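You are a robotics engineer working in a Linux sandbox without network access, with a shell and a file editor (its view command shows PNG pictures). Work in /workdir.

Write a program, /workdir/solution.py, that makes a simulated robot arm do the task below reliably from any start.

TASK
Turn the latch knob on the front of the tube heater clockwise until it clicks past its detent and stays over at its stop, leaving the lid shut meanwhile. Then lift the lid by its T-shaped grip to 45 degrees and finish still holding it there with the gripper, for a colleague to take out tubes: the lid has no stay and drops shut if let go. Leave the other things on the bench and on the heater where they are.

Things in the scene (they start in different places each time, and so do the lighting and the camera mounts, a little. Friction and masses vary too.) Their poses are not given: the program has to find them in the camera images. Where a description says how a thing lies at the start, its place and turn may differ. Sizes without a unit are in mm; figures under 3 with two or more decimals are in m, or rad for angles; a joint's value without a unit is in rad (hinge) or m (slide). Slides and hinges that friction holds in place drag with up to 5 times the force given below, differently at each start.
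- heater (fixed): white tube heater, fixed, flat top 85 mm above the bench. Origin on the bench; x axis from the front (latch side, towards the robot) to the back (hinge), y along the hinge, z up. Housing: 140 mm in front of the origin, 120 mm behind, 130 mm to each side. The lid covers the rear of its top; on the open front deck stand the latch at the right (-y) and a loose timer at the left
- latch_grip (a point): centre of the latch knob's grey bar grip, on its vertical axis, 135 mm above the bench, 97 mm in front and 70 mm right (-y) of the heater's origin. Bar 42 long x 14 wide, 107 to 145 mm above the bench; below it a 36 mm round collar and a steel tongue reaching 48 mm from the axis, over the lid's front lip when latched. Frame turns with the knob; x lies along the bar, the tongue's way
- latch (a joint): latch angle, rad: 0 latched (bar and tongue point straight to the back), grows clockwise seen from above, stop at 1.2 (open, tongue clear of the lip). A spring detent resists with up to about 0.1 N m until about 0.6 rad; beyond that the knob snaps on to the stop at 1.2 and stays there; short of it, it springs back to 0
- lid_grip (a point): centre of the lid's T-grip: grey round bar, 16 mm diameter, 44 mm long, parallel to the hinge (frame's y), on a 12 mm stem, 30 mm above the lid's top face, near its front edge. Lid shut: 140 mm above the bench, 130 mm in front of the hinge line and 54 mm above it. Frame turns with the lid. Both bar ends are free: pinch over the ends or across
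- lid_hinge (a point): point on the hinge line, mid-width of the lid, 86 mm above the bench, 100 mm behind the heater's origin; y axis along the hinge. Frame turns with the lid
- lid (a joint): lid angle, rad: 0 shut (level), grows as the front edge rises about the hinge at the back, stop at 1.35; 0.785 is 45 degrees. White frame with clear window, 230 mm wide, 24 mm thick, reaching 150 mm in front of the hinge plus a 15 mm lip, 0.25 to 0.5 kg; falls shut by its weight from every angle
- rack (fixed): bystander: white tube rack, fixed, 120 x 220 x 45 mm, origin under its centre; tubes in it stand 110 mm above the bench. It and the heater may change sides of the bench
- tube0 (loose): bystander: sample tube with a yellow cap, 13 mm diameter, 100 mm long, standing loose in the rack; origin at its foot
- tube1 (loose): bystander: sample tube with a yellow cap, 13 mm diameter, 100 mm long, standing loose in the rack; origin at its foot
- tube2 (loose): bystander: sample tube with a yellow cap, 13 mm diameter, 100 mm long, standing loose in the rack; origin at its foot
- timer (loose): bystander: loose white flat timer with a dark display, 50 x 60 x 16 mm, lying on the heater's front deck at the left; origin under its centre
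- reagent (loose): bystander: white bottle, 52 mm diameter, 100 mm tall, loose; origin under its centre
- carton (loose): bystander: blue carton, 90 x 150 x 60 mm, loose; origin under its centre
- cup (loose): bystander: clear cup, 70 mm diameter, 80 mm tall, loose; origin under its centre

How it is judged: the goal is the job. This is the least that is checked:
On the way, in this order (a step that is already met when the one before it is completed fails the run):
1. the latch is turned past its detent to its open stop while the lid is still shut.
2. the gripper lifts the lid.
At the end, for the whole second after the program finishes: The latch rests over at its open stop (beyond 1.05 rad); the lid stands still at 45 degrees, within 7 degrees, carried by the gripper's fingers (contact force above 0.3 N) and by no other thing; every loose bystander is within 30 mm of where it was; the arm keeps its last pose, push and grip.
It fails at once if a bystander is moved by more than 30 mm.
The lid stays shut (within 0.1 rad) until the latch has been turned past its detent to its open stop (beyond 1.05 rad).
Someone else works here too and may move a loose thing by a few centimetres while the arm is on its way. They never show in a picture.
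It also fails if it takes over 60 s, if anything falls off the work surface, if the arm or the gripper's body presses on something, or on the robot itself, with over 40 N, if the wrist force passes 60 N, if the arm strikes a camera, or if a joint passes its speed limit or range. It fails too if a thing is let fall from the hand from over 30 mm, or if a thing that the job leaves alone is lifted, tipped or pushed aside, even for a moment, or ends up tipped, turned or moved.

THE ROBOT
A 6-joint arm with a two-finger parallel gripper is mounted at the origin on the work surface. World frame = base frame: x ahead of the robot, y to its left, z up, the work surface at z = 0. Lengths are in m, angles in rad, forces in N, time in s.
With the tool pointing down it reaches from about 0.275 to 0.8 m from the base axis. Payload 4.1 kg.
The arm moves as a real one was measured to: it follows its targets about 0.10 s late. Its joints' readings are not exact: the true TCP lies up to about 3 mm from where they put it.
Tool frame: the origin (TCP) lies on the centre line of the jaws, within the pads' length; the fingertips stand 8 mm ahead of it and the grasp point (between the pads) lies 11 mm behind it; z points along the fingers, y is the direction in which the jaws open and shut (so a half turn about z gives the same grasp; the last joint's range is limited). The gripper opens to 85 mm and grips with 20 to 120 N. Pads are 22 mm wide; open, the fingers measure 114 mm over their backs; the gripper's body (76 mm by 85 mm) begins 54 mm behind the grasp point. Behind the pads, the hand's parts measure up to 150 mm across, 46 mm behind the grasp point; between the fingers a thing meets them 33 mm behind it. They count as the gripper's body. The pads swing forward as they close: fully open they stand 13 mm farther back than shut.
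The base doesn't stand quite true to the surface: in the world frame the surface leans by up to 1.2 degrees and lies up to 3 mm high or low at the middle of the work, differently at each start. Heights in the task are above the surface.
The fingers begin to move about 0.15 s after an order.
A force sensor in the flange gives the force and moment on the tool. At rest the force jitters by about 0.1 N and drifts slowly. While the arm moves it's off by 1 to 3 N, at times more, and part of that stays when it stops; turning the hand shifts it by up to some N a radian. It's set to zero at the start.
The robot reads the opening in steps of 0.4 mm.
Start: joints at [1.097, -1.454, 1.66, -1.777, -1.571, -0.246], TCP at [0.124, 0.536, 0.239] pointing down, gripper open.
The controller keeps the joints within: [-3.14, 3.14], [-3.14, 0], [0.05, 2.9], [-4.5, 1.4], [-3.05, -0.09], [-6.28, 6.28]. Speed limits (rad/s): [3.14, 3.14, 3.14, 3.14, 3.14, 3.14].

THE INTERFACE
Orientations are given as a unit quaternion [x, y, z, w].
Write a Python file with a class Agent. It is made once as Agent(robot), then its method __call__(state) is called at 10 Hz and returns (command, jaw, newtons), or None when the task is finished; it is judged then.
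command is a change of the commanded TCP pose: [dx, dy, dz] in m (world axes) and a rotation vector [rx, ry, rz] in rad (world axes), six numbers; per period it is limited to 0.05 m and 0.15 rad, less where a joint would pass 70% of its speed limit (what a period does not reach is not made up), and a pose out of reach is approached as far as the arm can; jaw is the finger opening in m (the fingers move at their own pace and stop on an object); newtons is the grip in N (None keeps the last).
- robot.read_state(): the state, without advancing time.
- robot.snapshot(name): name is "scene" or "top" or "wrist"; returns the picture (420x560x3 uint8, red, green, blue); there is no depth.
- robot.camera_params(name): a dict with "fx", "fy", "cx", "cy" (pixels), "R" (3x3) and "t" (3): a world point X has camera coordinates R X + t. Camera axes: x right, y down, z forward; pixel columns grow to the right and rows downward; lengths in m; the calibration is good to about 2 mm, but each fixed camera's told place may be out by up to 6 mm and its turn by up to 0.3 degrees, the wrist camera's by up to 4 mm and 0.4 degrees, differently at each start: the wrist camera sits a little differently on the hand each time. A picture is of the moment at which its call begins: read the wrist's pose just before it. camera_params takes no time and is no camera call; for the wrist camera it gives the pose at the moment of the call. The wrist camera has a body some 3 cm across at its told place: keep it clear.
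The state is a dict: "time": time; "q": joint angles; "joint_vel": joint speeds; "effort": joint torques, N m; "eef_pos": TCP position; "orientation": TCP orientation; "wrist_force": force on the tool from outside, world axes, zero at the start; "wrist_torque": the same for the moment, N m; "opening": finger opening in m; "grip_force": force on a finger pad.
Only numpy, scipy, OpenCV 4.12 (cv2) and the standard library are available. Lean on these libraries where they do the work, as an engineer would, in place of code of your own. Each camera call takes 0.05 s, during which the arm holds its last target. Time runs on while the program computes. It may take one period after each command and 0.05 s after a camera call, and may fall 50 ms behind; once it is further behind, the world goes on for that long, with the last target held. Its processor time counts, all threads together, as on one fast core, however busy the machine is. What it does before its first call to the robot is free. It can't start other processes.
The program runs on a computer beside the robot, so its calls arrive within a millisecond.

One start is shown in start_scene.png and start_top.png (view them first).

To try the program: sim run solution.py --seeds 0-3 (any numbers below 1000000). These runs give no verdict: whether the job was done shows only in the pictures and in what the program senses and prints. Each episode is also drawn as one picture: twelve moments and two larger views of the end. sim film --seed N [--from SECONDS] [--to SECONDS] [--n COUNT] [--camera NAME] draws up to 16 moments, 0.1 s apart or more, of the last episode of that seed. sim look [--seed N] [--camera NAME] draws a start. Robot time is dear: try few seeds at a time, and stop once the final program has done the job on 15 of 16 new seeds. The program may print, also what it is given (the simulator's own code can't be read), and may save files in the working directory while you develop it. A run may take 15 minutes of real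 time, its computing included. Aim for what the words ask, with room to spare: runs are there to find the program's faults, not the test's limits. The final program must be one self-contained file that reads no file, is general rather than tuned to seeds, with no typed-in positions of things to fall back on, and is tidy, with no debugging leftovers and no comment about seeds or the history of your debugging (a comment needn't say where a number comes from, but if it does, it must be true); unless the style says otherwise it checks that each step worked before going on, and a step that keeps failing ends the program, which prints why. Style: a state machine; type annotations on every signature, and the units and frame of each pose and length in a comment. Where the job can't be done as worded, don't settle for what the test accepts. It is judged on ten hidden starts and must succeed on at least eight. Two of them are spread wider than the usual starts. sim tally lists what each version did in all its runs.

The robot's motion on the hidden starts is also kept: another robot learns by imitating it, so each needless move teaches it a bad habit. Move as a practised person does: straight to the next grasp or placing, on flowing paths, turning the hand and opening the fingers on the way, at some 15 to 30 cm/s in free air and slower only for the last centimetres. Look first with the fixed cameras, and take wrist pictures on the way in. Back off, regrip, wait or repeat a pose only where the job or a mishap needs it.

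View /workdir/start_scene.png

View /workdir/start_top.png

```bash
cd /workdir; ls -la; sim --help; sim run --help; sim look --help; sim film --help; python3 -V; nproc
```

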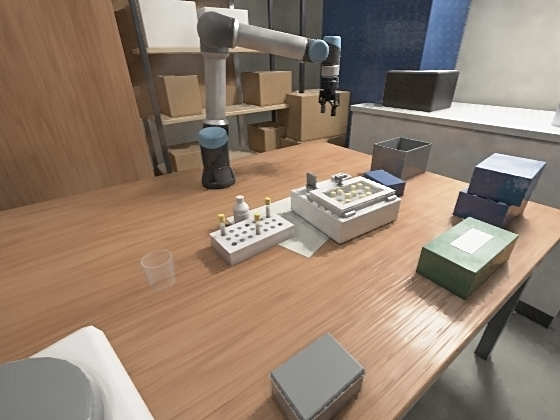

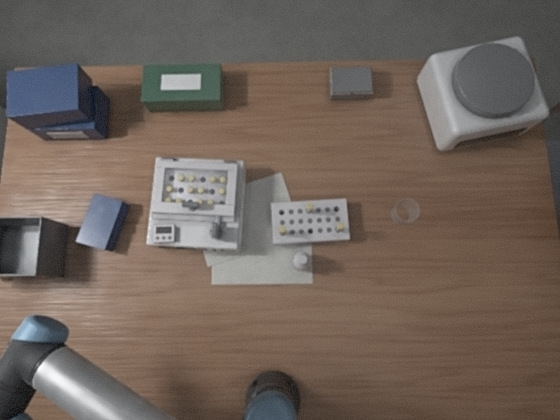

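```text
total 648
drwxr-xr-x  3 agent agent   4096 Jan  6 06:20 .
drwxr-xr-x 23 root  root    4096 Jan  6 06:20 ..
drwxr-xr-x  2 agent agent   4096 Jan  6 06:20 pics
-rw-r--r--  1 agent agent 328684 Jan  1  1970 start_scene.png
-rw-r--r--  1 agent agent 315445 Jan  1  1970 start_top.png
usage: sim [-h] {run,look,film,tally} ...

positional arguments:
  {run,look,film,tally}

options:
  -h, --help            show this help message and exit
usage: sim run [-h] [--seeds SEEDS] [--film] program

positional arguments:
  program

options:
  -h, --help     show this help message and exit
  --seeds SEEDS
  --film
usage: sim look [-h] [--seed SEED] [--camera CAMERA]

options:
  -h, --help       show this help message and exit
  --seed SEED
  --camera CAMERA
usage: sim film [-h] [--seed SEED] [--from START] [--to STOP] [--n N]
                [--camera CAMERA]

options:
  -h, --help       show this help message and exit
  --seed SEED
  --from START
  --to STOP
  --n N
  --camera CAMERA
Python 3.13.15
4
```

```bash
cd /workdir; mkdir -p dev data; cat > dev/probe.py <<'E'
import numpy as np, cv2, pickle, time, os
class Agent:
    def __init__(s, robot):
        s.r=robot
    def __call__(s, st):
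        d={'st':st}
        for n in ['scene','top','wrist']:
            d[n]=(s.r.camera_params(n), s.r.snapshot(n))
            print(n,d[n][0])
        print(st)
        import glob
        k=len(glob.glob('/workdir/data/start*.pkl'))
        pickle.dump(d,open('/workdir/data/start_%d_%d.pkl'%(os.getpid(),int(time.time()*1000)%10**8),'wb'))
        return None
E
sim run dev/probe.py --seeds 0-1; ls data pics; sim look --seed 2; sim tally
```

```text
seed 0: ran (1.45 s)
  peaks (forces smoothed over 0.04 s; joint_speed as a share of its limit): {'wrist_N': 0.02, 'joint_speed': 0.0}
  printed:
    scene {'fx': 279.0397211614109, 'fy': 279.0397211614109, 'cx': 278.22211625978235, 'cy': 206.52453905890115, 'R': array([[ 0.58269369,  0.81260225,  0.01206862],
           [ 0.38572525, -0.26346054, -0.88419714],
           [-0.71532098,  0.51987126, -0.466958  ]]), 't': array([-0.27584247, -0.11528069,  1.27083075])}
    top {'fx': 410.74950829339707, 'fy': 410.74950829339707, 'cx': 278.29038004752584, 'cy': 213.06252882289428, 'R': array([[-0.00728839, -0.99992939, -0.00938606],
           [-0.98071932,  0.0089808 , -0.19521516],
           [ 0.19528567,  0.00778229, -0.98071553]]), 't': array([-0.03988321,  0.53664237,  1.14603863])}
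    wrist {'fx': 299.3093882597277, 'fy': 299.3093882597277, 'cx': 279.86442364711706, 'cy': 215.04198093398978, 'R': array([[ 9.74085630e-01, -2.26179507e-01, -1.27877920e-04],
           [-2.16672953e-01, -9.33305719e-01,  2.86344662e-01],
           [-6.48846436e-02, -2.78896513e-01, -9.58126671e-01]]), 't': array([-0.00771848,  0.48855373,  0.53724453])}
    {'time': 0.0, 'q': array([ 1.096884, -1.453512,  1.660032, -1.777296, -1.5708  , -0.246144]), 'joint_vel': array([ 0.00094859, -0.00063078, -0.00246102, -0.00078285, -0.00177057,
           -0.00018686]), 'effort': array([ 1.35284967e-02, -2.82714315e+01, -2.26090047e+01, -2.52204993e+00,
           -1.82331013e-02,  9.67418934e-03]), 'eef_pos': array([0.12419567, 0.53576386, 0.23929665]), 'orientation': array([ 7.82880595e-01,  6.22171981e-01, -8.49980915e-06,  5.86694137e-06]), 'wrist_force': array([0., 0., 0.]), 'wrist_torque': array([-2.87080981e-05, -4.03932112e-04,  2.44342735e-04]), 'grip_force': 0.0, 'opening': 0.08556}
seed 1: ran (1.45 s)
  peaks (forces smoothed over 0.04 s; joint_speed as a share of its limit): {'wrist_N': 0.02, 'joint_speed': 0.0}
  printed:
    scene {'fx': 279.0397211614109, 'fy': 279.0397211614109, 'cx': 278.22211625978235, 'cy': 206.52453905890115, 'R': array([[ 0.60461931,  0.79651121, -0.00232081],
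           [ 0.33405702, -0.25622042, -0.90705953],
           [-0.72307772,  0.54765043, -0.42099598]]), 't': array([-0.29464093, -0.09175313,  1.26622244])}
    top {'fx': 410.74950829339707, 'fy': 410.74950829339707, 'cx': 278.29038004752584, 'cy': 213.06252882289428, 'R': array([[-4.14494743e-02, -9.99112464e-01, -7.49842204e-03],
           [-9.81414854e-01,  4.21203563e-02, -1.87218479e-01],
           [ 1.87368152e-01, -4.01044777e-04, -9.82289680e-01]]), 't': array([-0.00596217,  0.53455894,  1.17106944])}
    wrist {'fx': 299.3093882597277, 'fy': 299.3093882597277, 'cx': 279.86442364711706, 'cy': 215.04198093398978, 'R': array([[ 9.74085656e-01, -2.26179396e-01, -1.27893660e-04],
           [-2.16672851e-01, -9.33305783e-01,  2.86344532e-01],
           [-6.48845971e-02, -2.78896390e-01, -9.58126710e-01]]), 't': array([-0.0077222 ,  0.4885546 ,  0.53723998])}
    {'time': 0.0, 'q': array([ 1.096908, -1.453488,  1.660008, -1.777308, -1.5708  , -0.246096]), 'joint_vel': array([-0.0003485 ,  0.00043025, -0.00228719,  0.00018509,  0.0021118 ,
            0.00209204]), 'effort': array([-5.25273692e-01, -2.75882911e+01, -2.27037475e+01, -2.54824401e+00,
           -5.76127346e-03,  2.25162136e-02]), 'eef_pos': array([0.12418889, 0.53577869, 0.23929666]), 'orientation': array([ 7.82888061e-01,  6.22162586e-01, -3.03437040e-06,  3.39110359e-06]), 'wrist_force': array([0., 0., 0.]), 'wrist_torque': array([0.0046818 , 0.00312102, 0.00176415]), 'grip_force': 0.0, 'opening': 0.08556}
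2 run
data:
start_862_16468277.pkl
start_864_16468261.pkl

pics:
picture: /workdir/pics/look_1.png
version 1, dev/probe.py: 2 runs, on seeds 0-1; peak wrist force 0 N, highest fall 0 mm, largest shift of a thing to be left alone 0 mm
The program as it stands hasn't run.
```

```bash
cd /workdir; ls pics; for s in 3 4 5 6 7 8; do sim look --seed $s --camera top; done; ls pics; python3 -c "
import cv2,glob
for f in sorted(glob.glob('pics/*')): print(f,cv2.imread(f).shape)"
```

View /workdir/pics/look_1.png

```text
look_1.png
picture: /workdir/pics/look_2.png
picture: /workdir/pics/look_3.png
picture: /workdir/pics/look_4.png
picture: /workdir/pics/look_5.png
picture: /workdir/pics/look_6.png
picture: /workdir/pics/look_7.png
look_1.png
look_2.png
look_3.png
look_4.png
look_5.png
look_6.png
look_7.png
pics/look_1.png (420, 560, 3)
pics/look_2.png (420, 560, 3)
pics/look_3.png (420, 560, 3)
pics/look_4.png (420, 560, 3)
pics/look_5.png (420, 560, 3)
pics/look_6.png (420, 560, 3)
pics/look_7.png (420, 560, 3)
```

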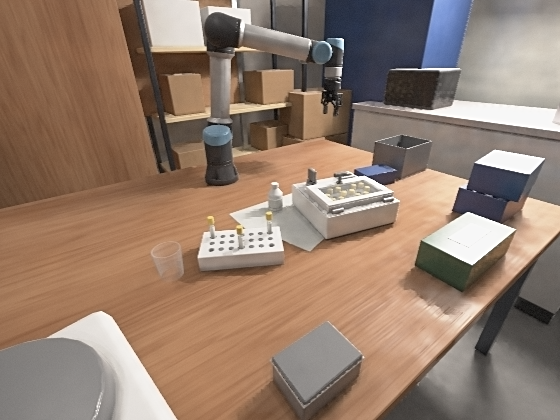

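```bash
cd /workdir; python3 -c "
import cv2,numpy as np
I=[cv2.imread(f'pics/look_{i}.png') for i in range(2,8)]
cv2.imwrite('m.png',np.vstack([np.hstack(I[:3]),np.hstack(I[3:])]))
import pickle,glob
d=pickle.load(open(sorted(glob.glob('data/start*'))[0],'rb'))
a=cv2.resize(d['top'][1][130:290,120:280],None,fx=5,fy=5,interpolation=cv2.INTER_CUBIC)
b=cv2.resize(d['scene'][1][120:280,270:430],None,fx=5,fy=5,interpolation=cv2.INTER_CUBIC)
w=cv2.resize(d['wrist'][1],(1067,800))
cv2.imwrite('m2.png',np.hstack([a,b,w])[...,::-1])
"
```

View /workdir/m.png

View /workdir/m2.png

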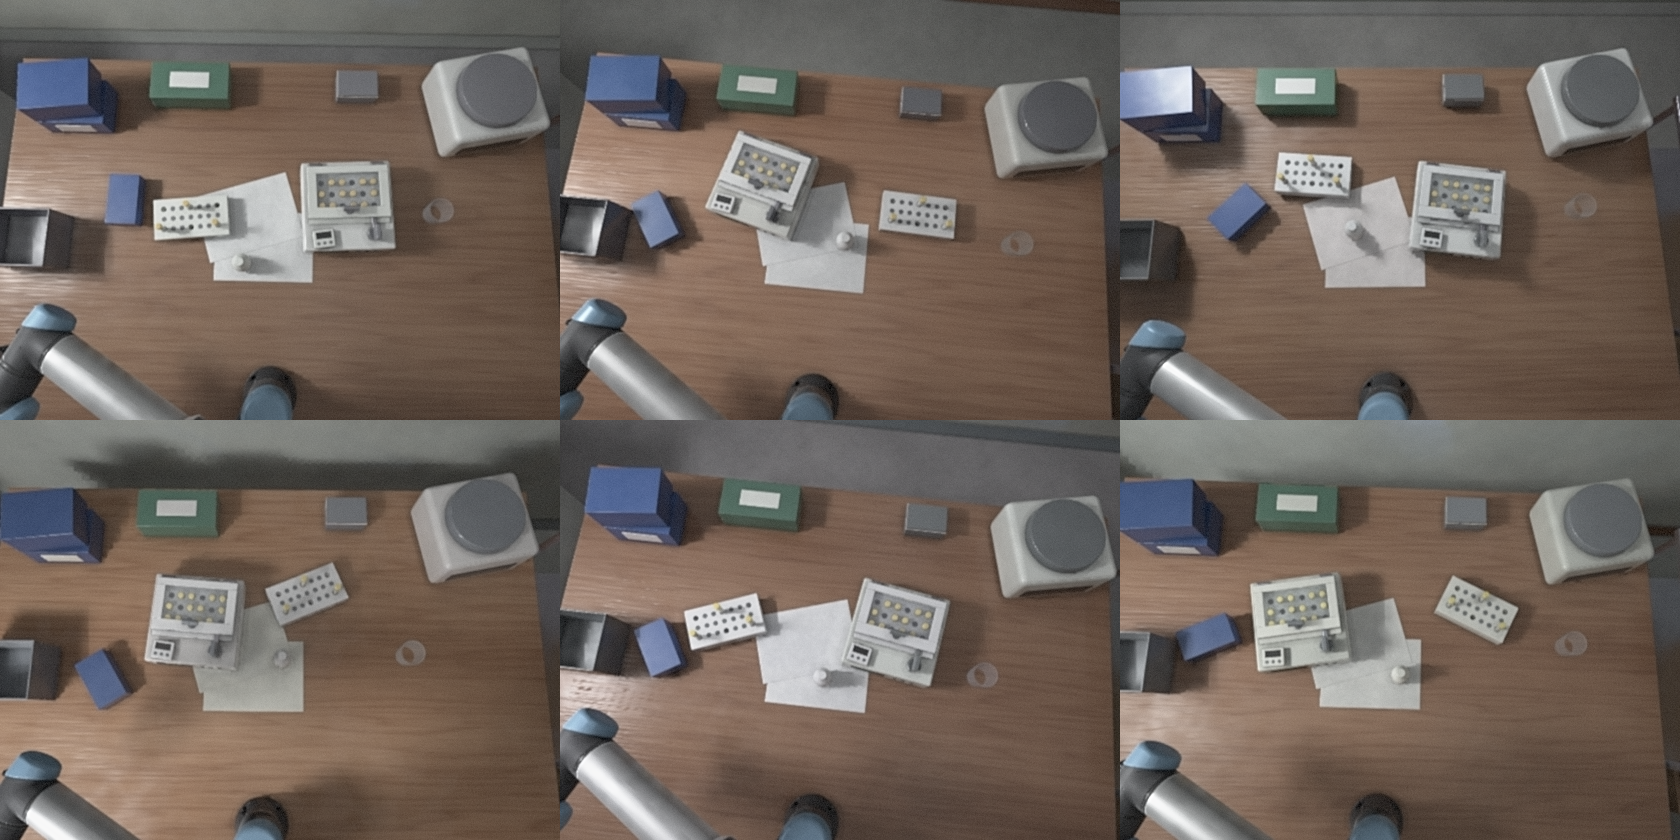

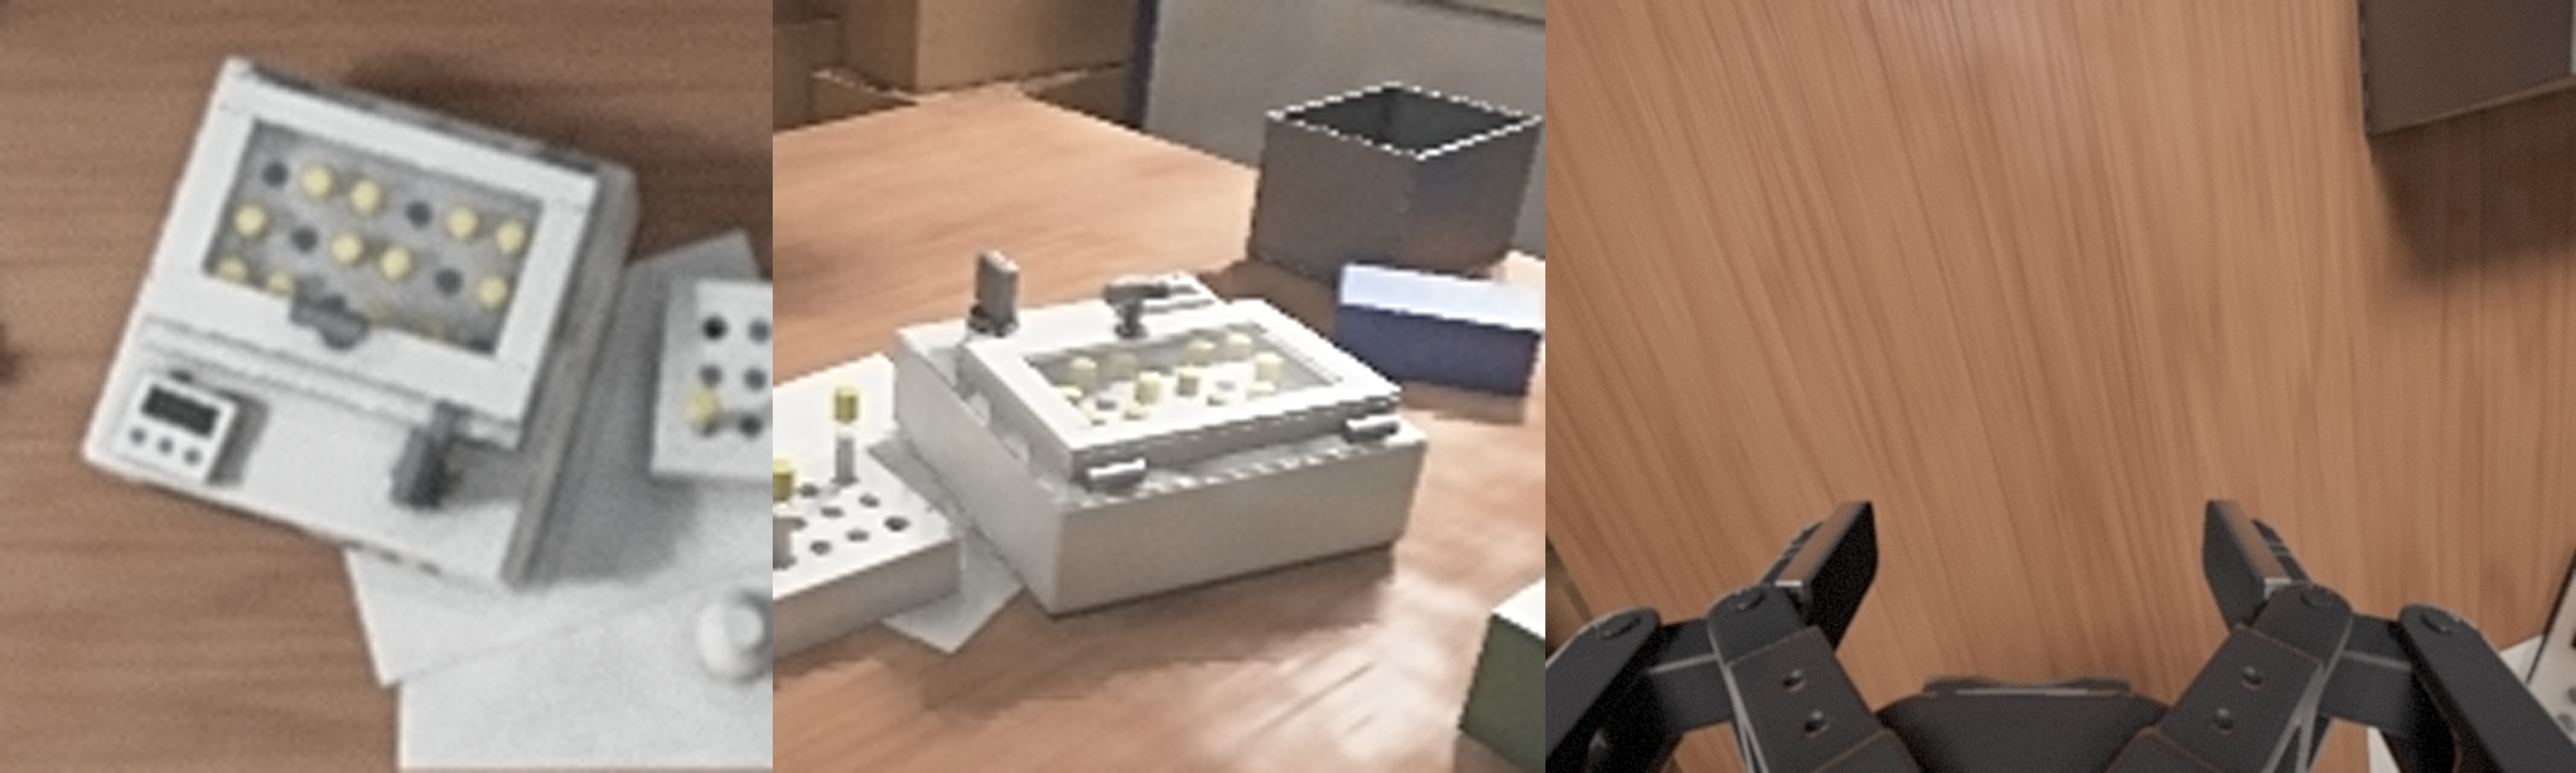

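```bash
cd /workdir; cat > dev/c.py <<'E'
import numpy as np, cv2, pickle, glob
from scipy.spatial.transform import Rotation as Rot
def K(c): return np.array([[c['fx'],0,c['cx']],[0,c['fy'],c['cy']],[0,0,1]])
def proj(c,X):
    Y=(np.asarray(X)@c['R'].T+c['t'])@K(c).T
    return Y[...,:2]/Y[...,2:]
def back(c,uv,z):
    o=-c['R'].T@c['t']; d=c['R'].T@np.linalg.solve(K(c),[uv[0],uv[1],1]); return o+d*(z-o[2])/d[2]
def rect(c,img,pose,z,half=0.16,res=0.0004):
    g=np.arange(half,-half-1e-9,-res)
    a,b=np.meshgrid(g,g,indexing='ij')
    x,y,t=pose
    X=np.stack([x+a*np.cos(t)-b*np.sin(t),y+a*np.sin(t)+b*np.cos(t),a*0+z],-1)
    return cv2.remap(img,proj(c,X).astype(np.float32),None,cv2.INTER_CUBIC)
E
cat > dev/a.py <<'E'
from c import *
o=[]
for f in sorted(glob.glob('data/start*')):
    d=pickle.load(open(f,'rb')); c,img=d['top']
    print(f,c['t'])
    hsv=cv2.cvtColor(img,cv2.COLOR_RGB2HSV)
    o.append(rect(c,img,(0.55,0,0),0.085,0.5,0.001))
    st=d['st'];w=d['wrist'][0];R=Rot.from_quat(st['orientation']).as_matrix()
    print(R.T@(-w['R'].T@w['t']-st['eef_pos']), R.T@w['R'].T, -c['R'].T@c['t'],-d['scene'][0]['R'].T@d['scene'][0]['t'])
cv2.imwrite('m.png',np.hstack(o)[...,::-1])
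E
python3 dev/a.py
```

View /workdir/m.png

```text
data/start_862_16468277.pkl [-0.03988321  0.53664237  1.14603863]
[ 0.0719572   0.00799555 -0.13555742] [[-3.85424764e-04 -9.58132523e-01 -2.86324850e-01]
 [ 9.99999918e-01 -3.33069242e-04 -2.31556075e-04]
 [ 1.26495406e-04 -2.86324916e-01  9.58132573e-01]] [ 0.30219993 -0.05361868  1.22832426] [ 1.11425024 -0.46689009  0.49482276]
data/start_864_16468261.pkl [-0.00596217  0.53455894  1.17106944]
[ 0.07194554  0.00800783 -0.13555202] [[-3.61312470e-04 -9.58129237e-01 -2.86335876e-01]
 [ 9.99999926e-01 -3.09123355e-04 -2.27468243e-04]
 [ 1.29430867e-04 -2.86335937e-01  9.58129279e-01]] [ 0.30495584 -0.02800304  1.25036403] [ 1.12437361 -0.48227149  0.4491652 ]
```

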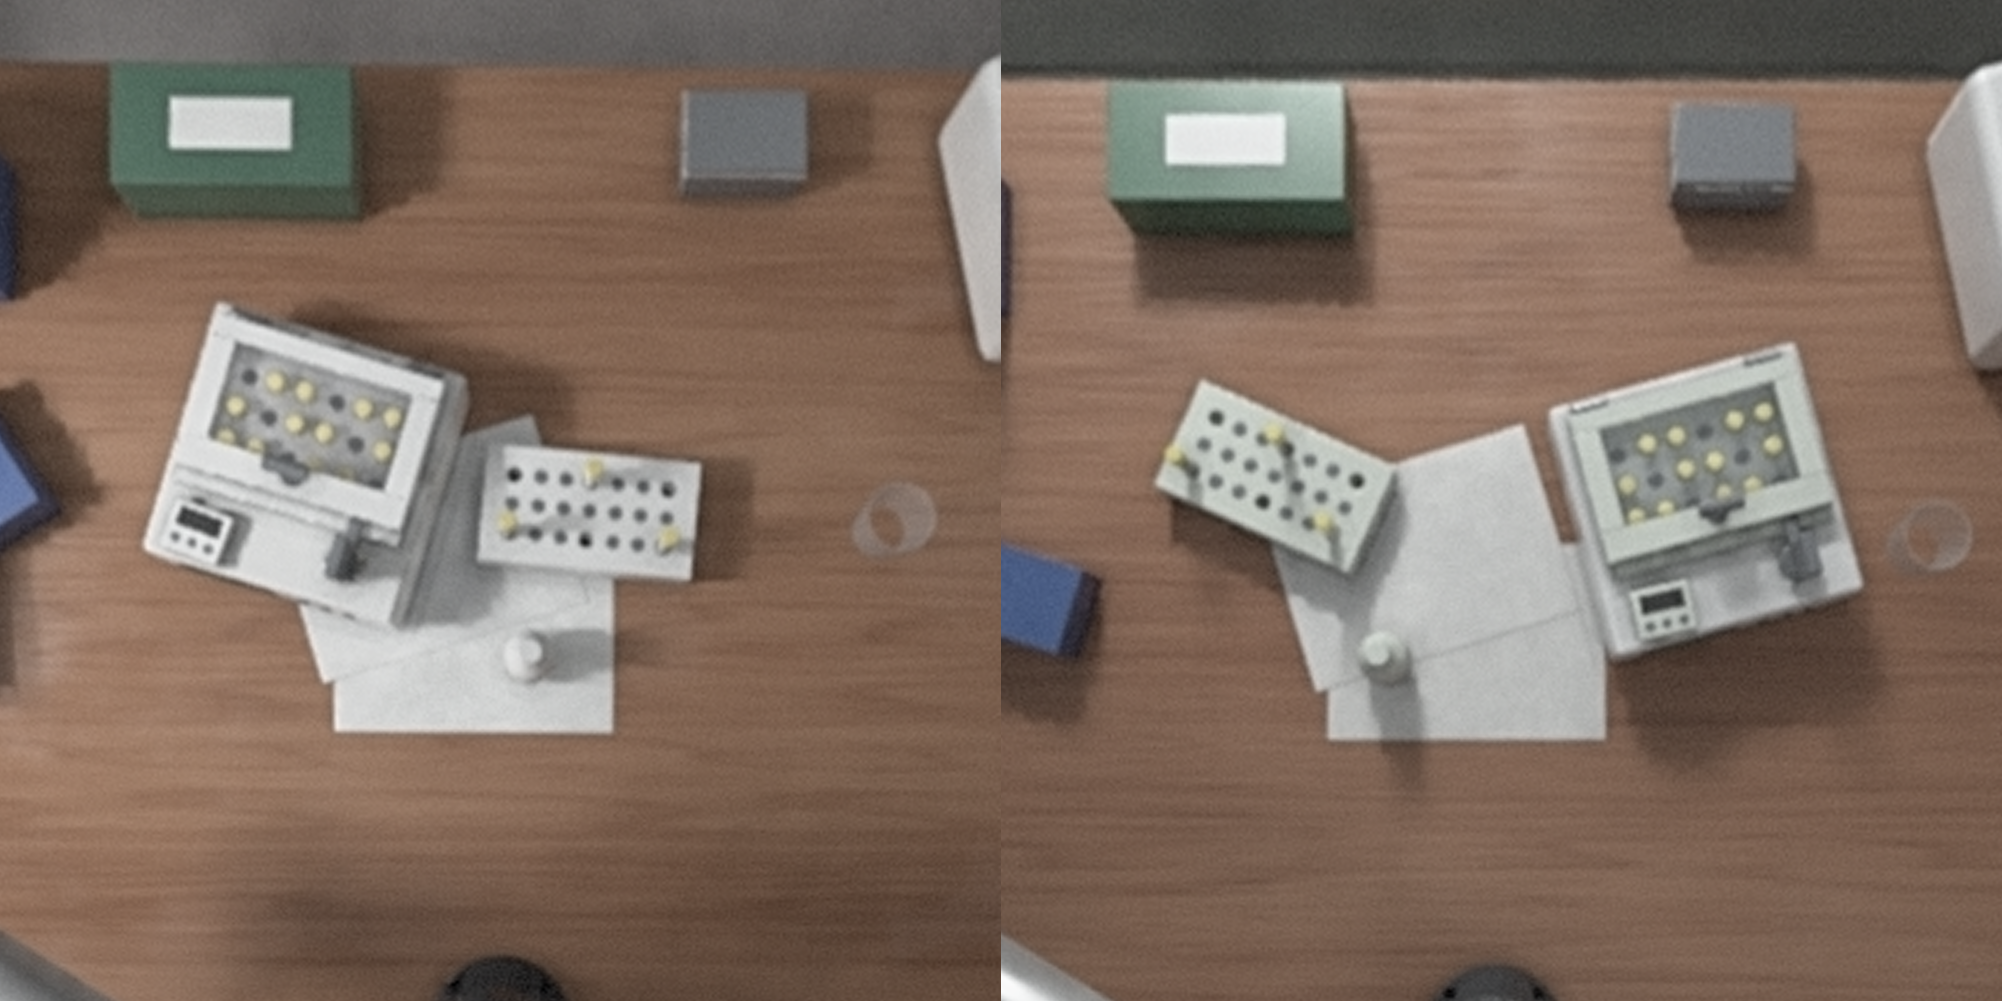

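```bash
cd /workdir; cat >> dev/c.py <<'E'
def coarse(c,img,verbose=False):
    res=0.004; half=0.56; C=(0.55,0,0)
    im=rect(c,img,C,0.11,half,res).astype(np.float32)
    m=im.min(2)
    n=81; g=(np.arange(n)[::-1]-n//2)*res
    a,b=np.meshgrid(g,g,indexing='ij')
    best=[]
    for t in np.radians(np.arange(-60,61,3)):
        x=a*np.cos(t)+b*np.sin(t); y=-a*np.sin(t)+b*np.cos(t)
        T=np.ones((n,n),np.float32)
        T[(abs(x-0.03)<0.05)&(abs(y)<0.088)]=0.4
        T[(abs(x+0.085)<0.03)&(abs(y+0.07)<0.014)]=0.2
        T[(abs(x+0.022)<0.01)&(abs(y)<0.022)]=0.2
        M=((x>-0.13)&(x<0.1)&(abs(y)<0.112)&~((x<-0.065)&(y>0.02))).astype(np.float32)
        r=cv2.matchTemplate(m,T,cv2.TM_CCOEFF_NORMED,mask=M)
        r[~np.isfinite(r)]=0
        _,v,_,l=cv2.minMaxLoc(r)
        best.append((v,C[0]+half-(l[1]+n//2)*res,half-(l[0]+n//2)*res,t))
    return max(best)
E
cat > dev/a.py <<'E'
from c import *
o=[]
for f in sorted(glob.glob('data/start*')):
    d=pickle.load(open(f,'rb')); c,img=d['top']
    b=coarse(c,img);print(b)
    o.append(rect(c,img,b[1:],0.11))
cv2.imwrite('m.png',np.hstack(o)[...,::-1])
E
python3 dev/a.py
```

View /workdir/m.png

```text
(0.740577757358551, 0.5940000000000001, 0.19200000000000006, np.float64(-0.2617993877991494))
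(0.6568185687065125, 0.762, 0.21200000000000002, np.float64(0.0))
```

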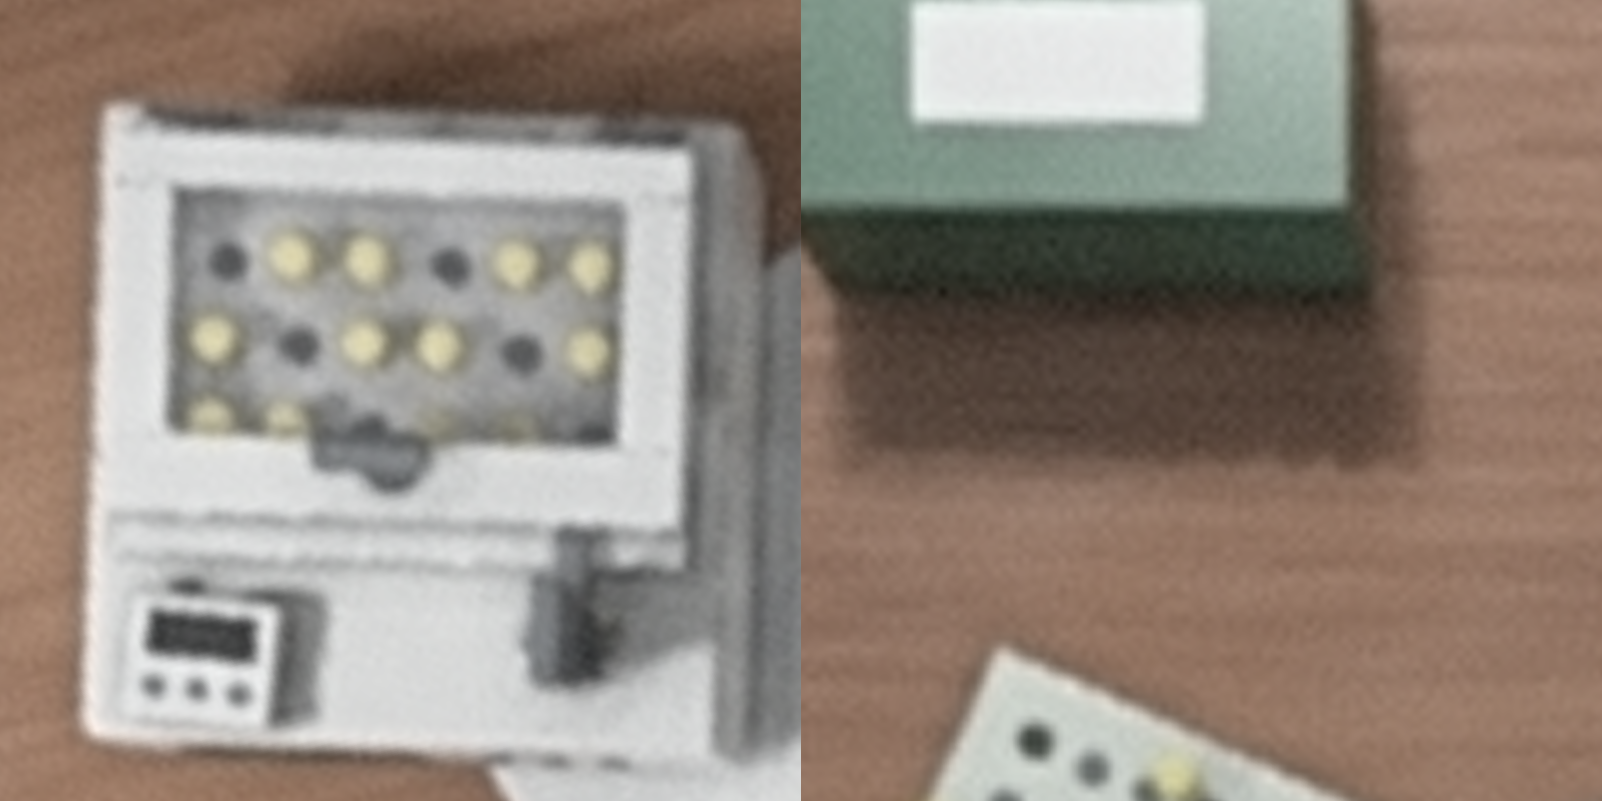

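```bash
cd /workdir; python3 - <<'E'
s=open('dev/c.py').read()
s=s.replace("    n=81;","    yel=((im[...,1]-im[...,2]>25)&(abs(im[...,0]-im[...,1])<0.4*(im[...,1]-im[...,2]))).astype(np.float32)\n    yel=cv2.blur(yel,(41,41))[40:-40,40:-40]>0.02\n    n=81;").replace("r[~np.isfinite(r)]=0","r[~np.isfinite(r)]=0; r*=yel")
open('dev/c.py','w').write(s)
E
python3 dev/a.py
cat > dev/body.py <<'E'
import os,time
class Agent:
    def __init__(s, robot):
        s.r=robot; s.g=s.run(); s.log=[]
    def __call__(s, st):
        s.st=st
        return next(s.g,None)
    def snap(s,n):
        st=s.r.read_state(); c=s.r.camera_params(n); im=s.r.snapshot(n); s.log.append((n,st,c,im)); return c,im
    def go(s,p,R,T,jaw,pics=0):
        p0,R0=s.p,s.R; rv=(R*R0.inv()).as_rotvec(); n=int(T*10)
        for i in range(1,n+1):
            u=i/n; u=u*u*(3-2*u); pn=p0+(p-p0)*u; Rn=Rot.from_rotvec(rv*u)*R0
            cmd=np.r_[pn-s.p,(Rn*s.R.inv()).as_rotvec()]; s.p,s.R=pn,Rn
            if pics and i%pics==0: s.snap('wrist')
            yield cmd,jaw,None
        for i in range(4): yield np.zeros(6),jaw,None
        s.snap('wrist'); print(s.st['time'],s.st['eef_pos']-s.p,s.st['q'],s.st['wrist_force'],s.st['opening'])
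    def run(s):
        s.p=s.st['eef_pos'];s.R=Rot.from_quat(s.st['orientation'])
        c,im=s.snap('top'); s.snap('scene'); s.snap('wrist')
        v,x,y,t=coarse(c,im); print(v,x,y,t); s.log.append(('pose',x,y,t))
        Z=Rot.from_euler('z',t); R=Z*Rot.from_euler('x',np.pi); H=lambda *a: np.array([x,y,0])+Z.apply(a)
        yield np.zeros(6),0.085,None
        yield from s.go(H(-0.097,-0.02,0.30),R,3,0.085,5)
        yield from s.go(H(-0.097,-0.07,0.24),R,1,0.085,5)
        yield from s.go(H(-0.097,-0.07,0.18),R,1,0.05)
        yield from s.go(H(-0.03,0,0.19),R,1,0.07)
        pickle.dump(s.log,open('/workdir/data/fly_%.0f_%.0f.pkl'%(x*1000,y*1000),'wb'))
E
cat dev/c.py dev/body.py > dev/fly.py; sim run dev/fly.py --seeds 0-2; ls pics data
```

```text
(0.740577757358551, 0.5940000000000001, 0.19200000000000006, np.float64(-0.2617993877991494))
(0.5535935163497925, 0.562, -0.20399999999999996, np.float64(0.2617993877991494))
seed 0: ran (10.05 s, 0.3 s of it while the program computed)
  peaks (forces smoothed over 0.04 s; joint_speed as a share of its limit): {'wrist_N': 2.08, 'joint_speed': 0.17}
  printed:
    0.7413263320922852 0.5940000000000001 0.19200000000000006 -0.2617993877991494
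    4.25 [-4.70889185e-07  1.35957210e-05  9.89555814e-06] [ 0.126036 -1.51272   1.568556 -1.62666  -1.570824  0.387852] [ 4.68537113 -7.20139136 -0.11569602] 0.084816
    5.8 [4.72548646e-06 1.38729675e-05 3.75780957e-05] [ 0.032016 -1.562568  1.774764 -1.783092 -1.570824  0.293844] [ 5.17039076 -8.04975458 -0.50377189] 0.084816
    7.25 [-7.09049099e-06  1.40237860e-05  1.60325700e-05] [ 0.032004 -1.520532  1.891344 -1.941636 -1.5708    0.293844] [ 4.66617319 -8.04682459 -0.15863165] 0.049847999999999996
    8.7 [2.22350937e-06 1.87031674e-05 7.27948121e-06] [ 0.114372 -1.308228  1.614072 -1.87668  -1.570812  0.376176] [ 5.12126719 -8.14320942 -0.32981303] 0.069936
seed 1: ran (10.06 s, 0.31 s of it while the program computed)
  peaks (forces smoothed over 0.04 s; joint_speed as a share of its limit): {'wrist_N': 3.48, 'joint_speed': 0.42}
  printed:
    0.5534000992774963 0.562 -0.20399999999999996 0.2617993877991494
    4.2583 [-9.44215914e-06 -1.61897273e-05  2.09798494e-05] [-0.736536 -1.509048  1.56462  -1.626408 -1.5708   -0.998316] [-4.84431343  0.19315064 -0.24996031] 0.084816
    5.8083 [-9.21574077e-06 -7.80136603e-06  3.92229753e-06] [-0.78516  -1.406736  1.60416  -1.768212 -1.570812 -1.046952] [-5.07236878 -0.03159913  0.34552902] 0.084816
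    7.2583 [ 3.93474688e-06 -2.54365199e-06  1.06348062e-05] [-0.785148 -1.368516  1.717188 -1.919496 -1.570788 -1.046928] [-3.87688657 -0.2112042   0.41246858] 0.049847999999999996
    8.7083 [-2.57470068e-06  1.11080902e-06  1.65490577e-06] [-0.613992 -1.367628  1.689096 -1.892256 -1.570776 -0.875748] [-5.00822007 -0.43515811 -0.07873335] 0.069936
seed 2: ran (10.06 s, 0.31 s of it while the program computed)
  peaks (forces smoothed over 0.04 s; joint_speed as a share of its limit): {'wrist_N': 3.51, 'joint_speed': 0.7}
  printed:
    0.0 0.9500000000000001 0.4 1.0471975511965976
    4.2583 [-0.09660761 -0.02646417 -0.04396741] [ 0.16908  -0.467544  0.051    -1.22946  -1.558788 -0.884064] [-0.13413646 -1.05252314  0.52288327] 0.084816
    5.8083 [-0.10238633 -0.02824674 -0.04647308] [ 0.131148 -0.383652  0.050976 -1.317756 -1.555164 -0.921816] [-0.82736305 -0.57372973  0.67565137] 0.084816
    7.2583 [-0.10239211 -0.02826465 -0.04647041] [ 0.131136 -0.498168  0.436824 -1.589064 -1.555188 -0.921804] [-0.65171232 -0.84705995  0.43842945] 0.049847999999999996
    8.7083 [-0.10238332 -0.02826423 -0.04647252] [ 0.242424 -0.457704  0.331932 -1.525896 -1.564128 -0.810876] [ 0.48451639 -1.39011829 -0.35183445] 0.069936
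seed 0 drawn, picture: /workdir/pics/film_5_0.png
seed 1 drawn, picture: /workdir/pics/film_5_1.png
seed 2 drawn, picture: /workdir/pics/film_5_2.png
3 run
data:
fly_562_-204.pkl
fly_594_192.pkl
fly_950_400.pkl
start_862_16468277.pkl
start_864_16468261.pkl

pics:
film_5_0.png
film_5_1.png
film_5_2.png
look_1.png
look_2.png
look_3.png
look_4.png
look_5.png
look_6.png
look_7.png
```

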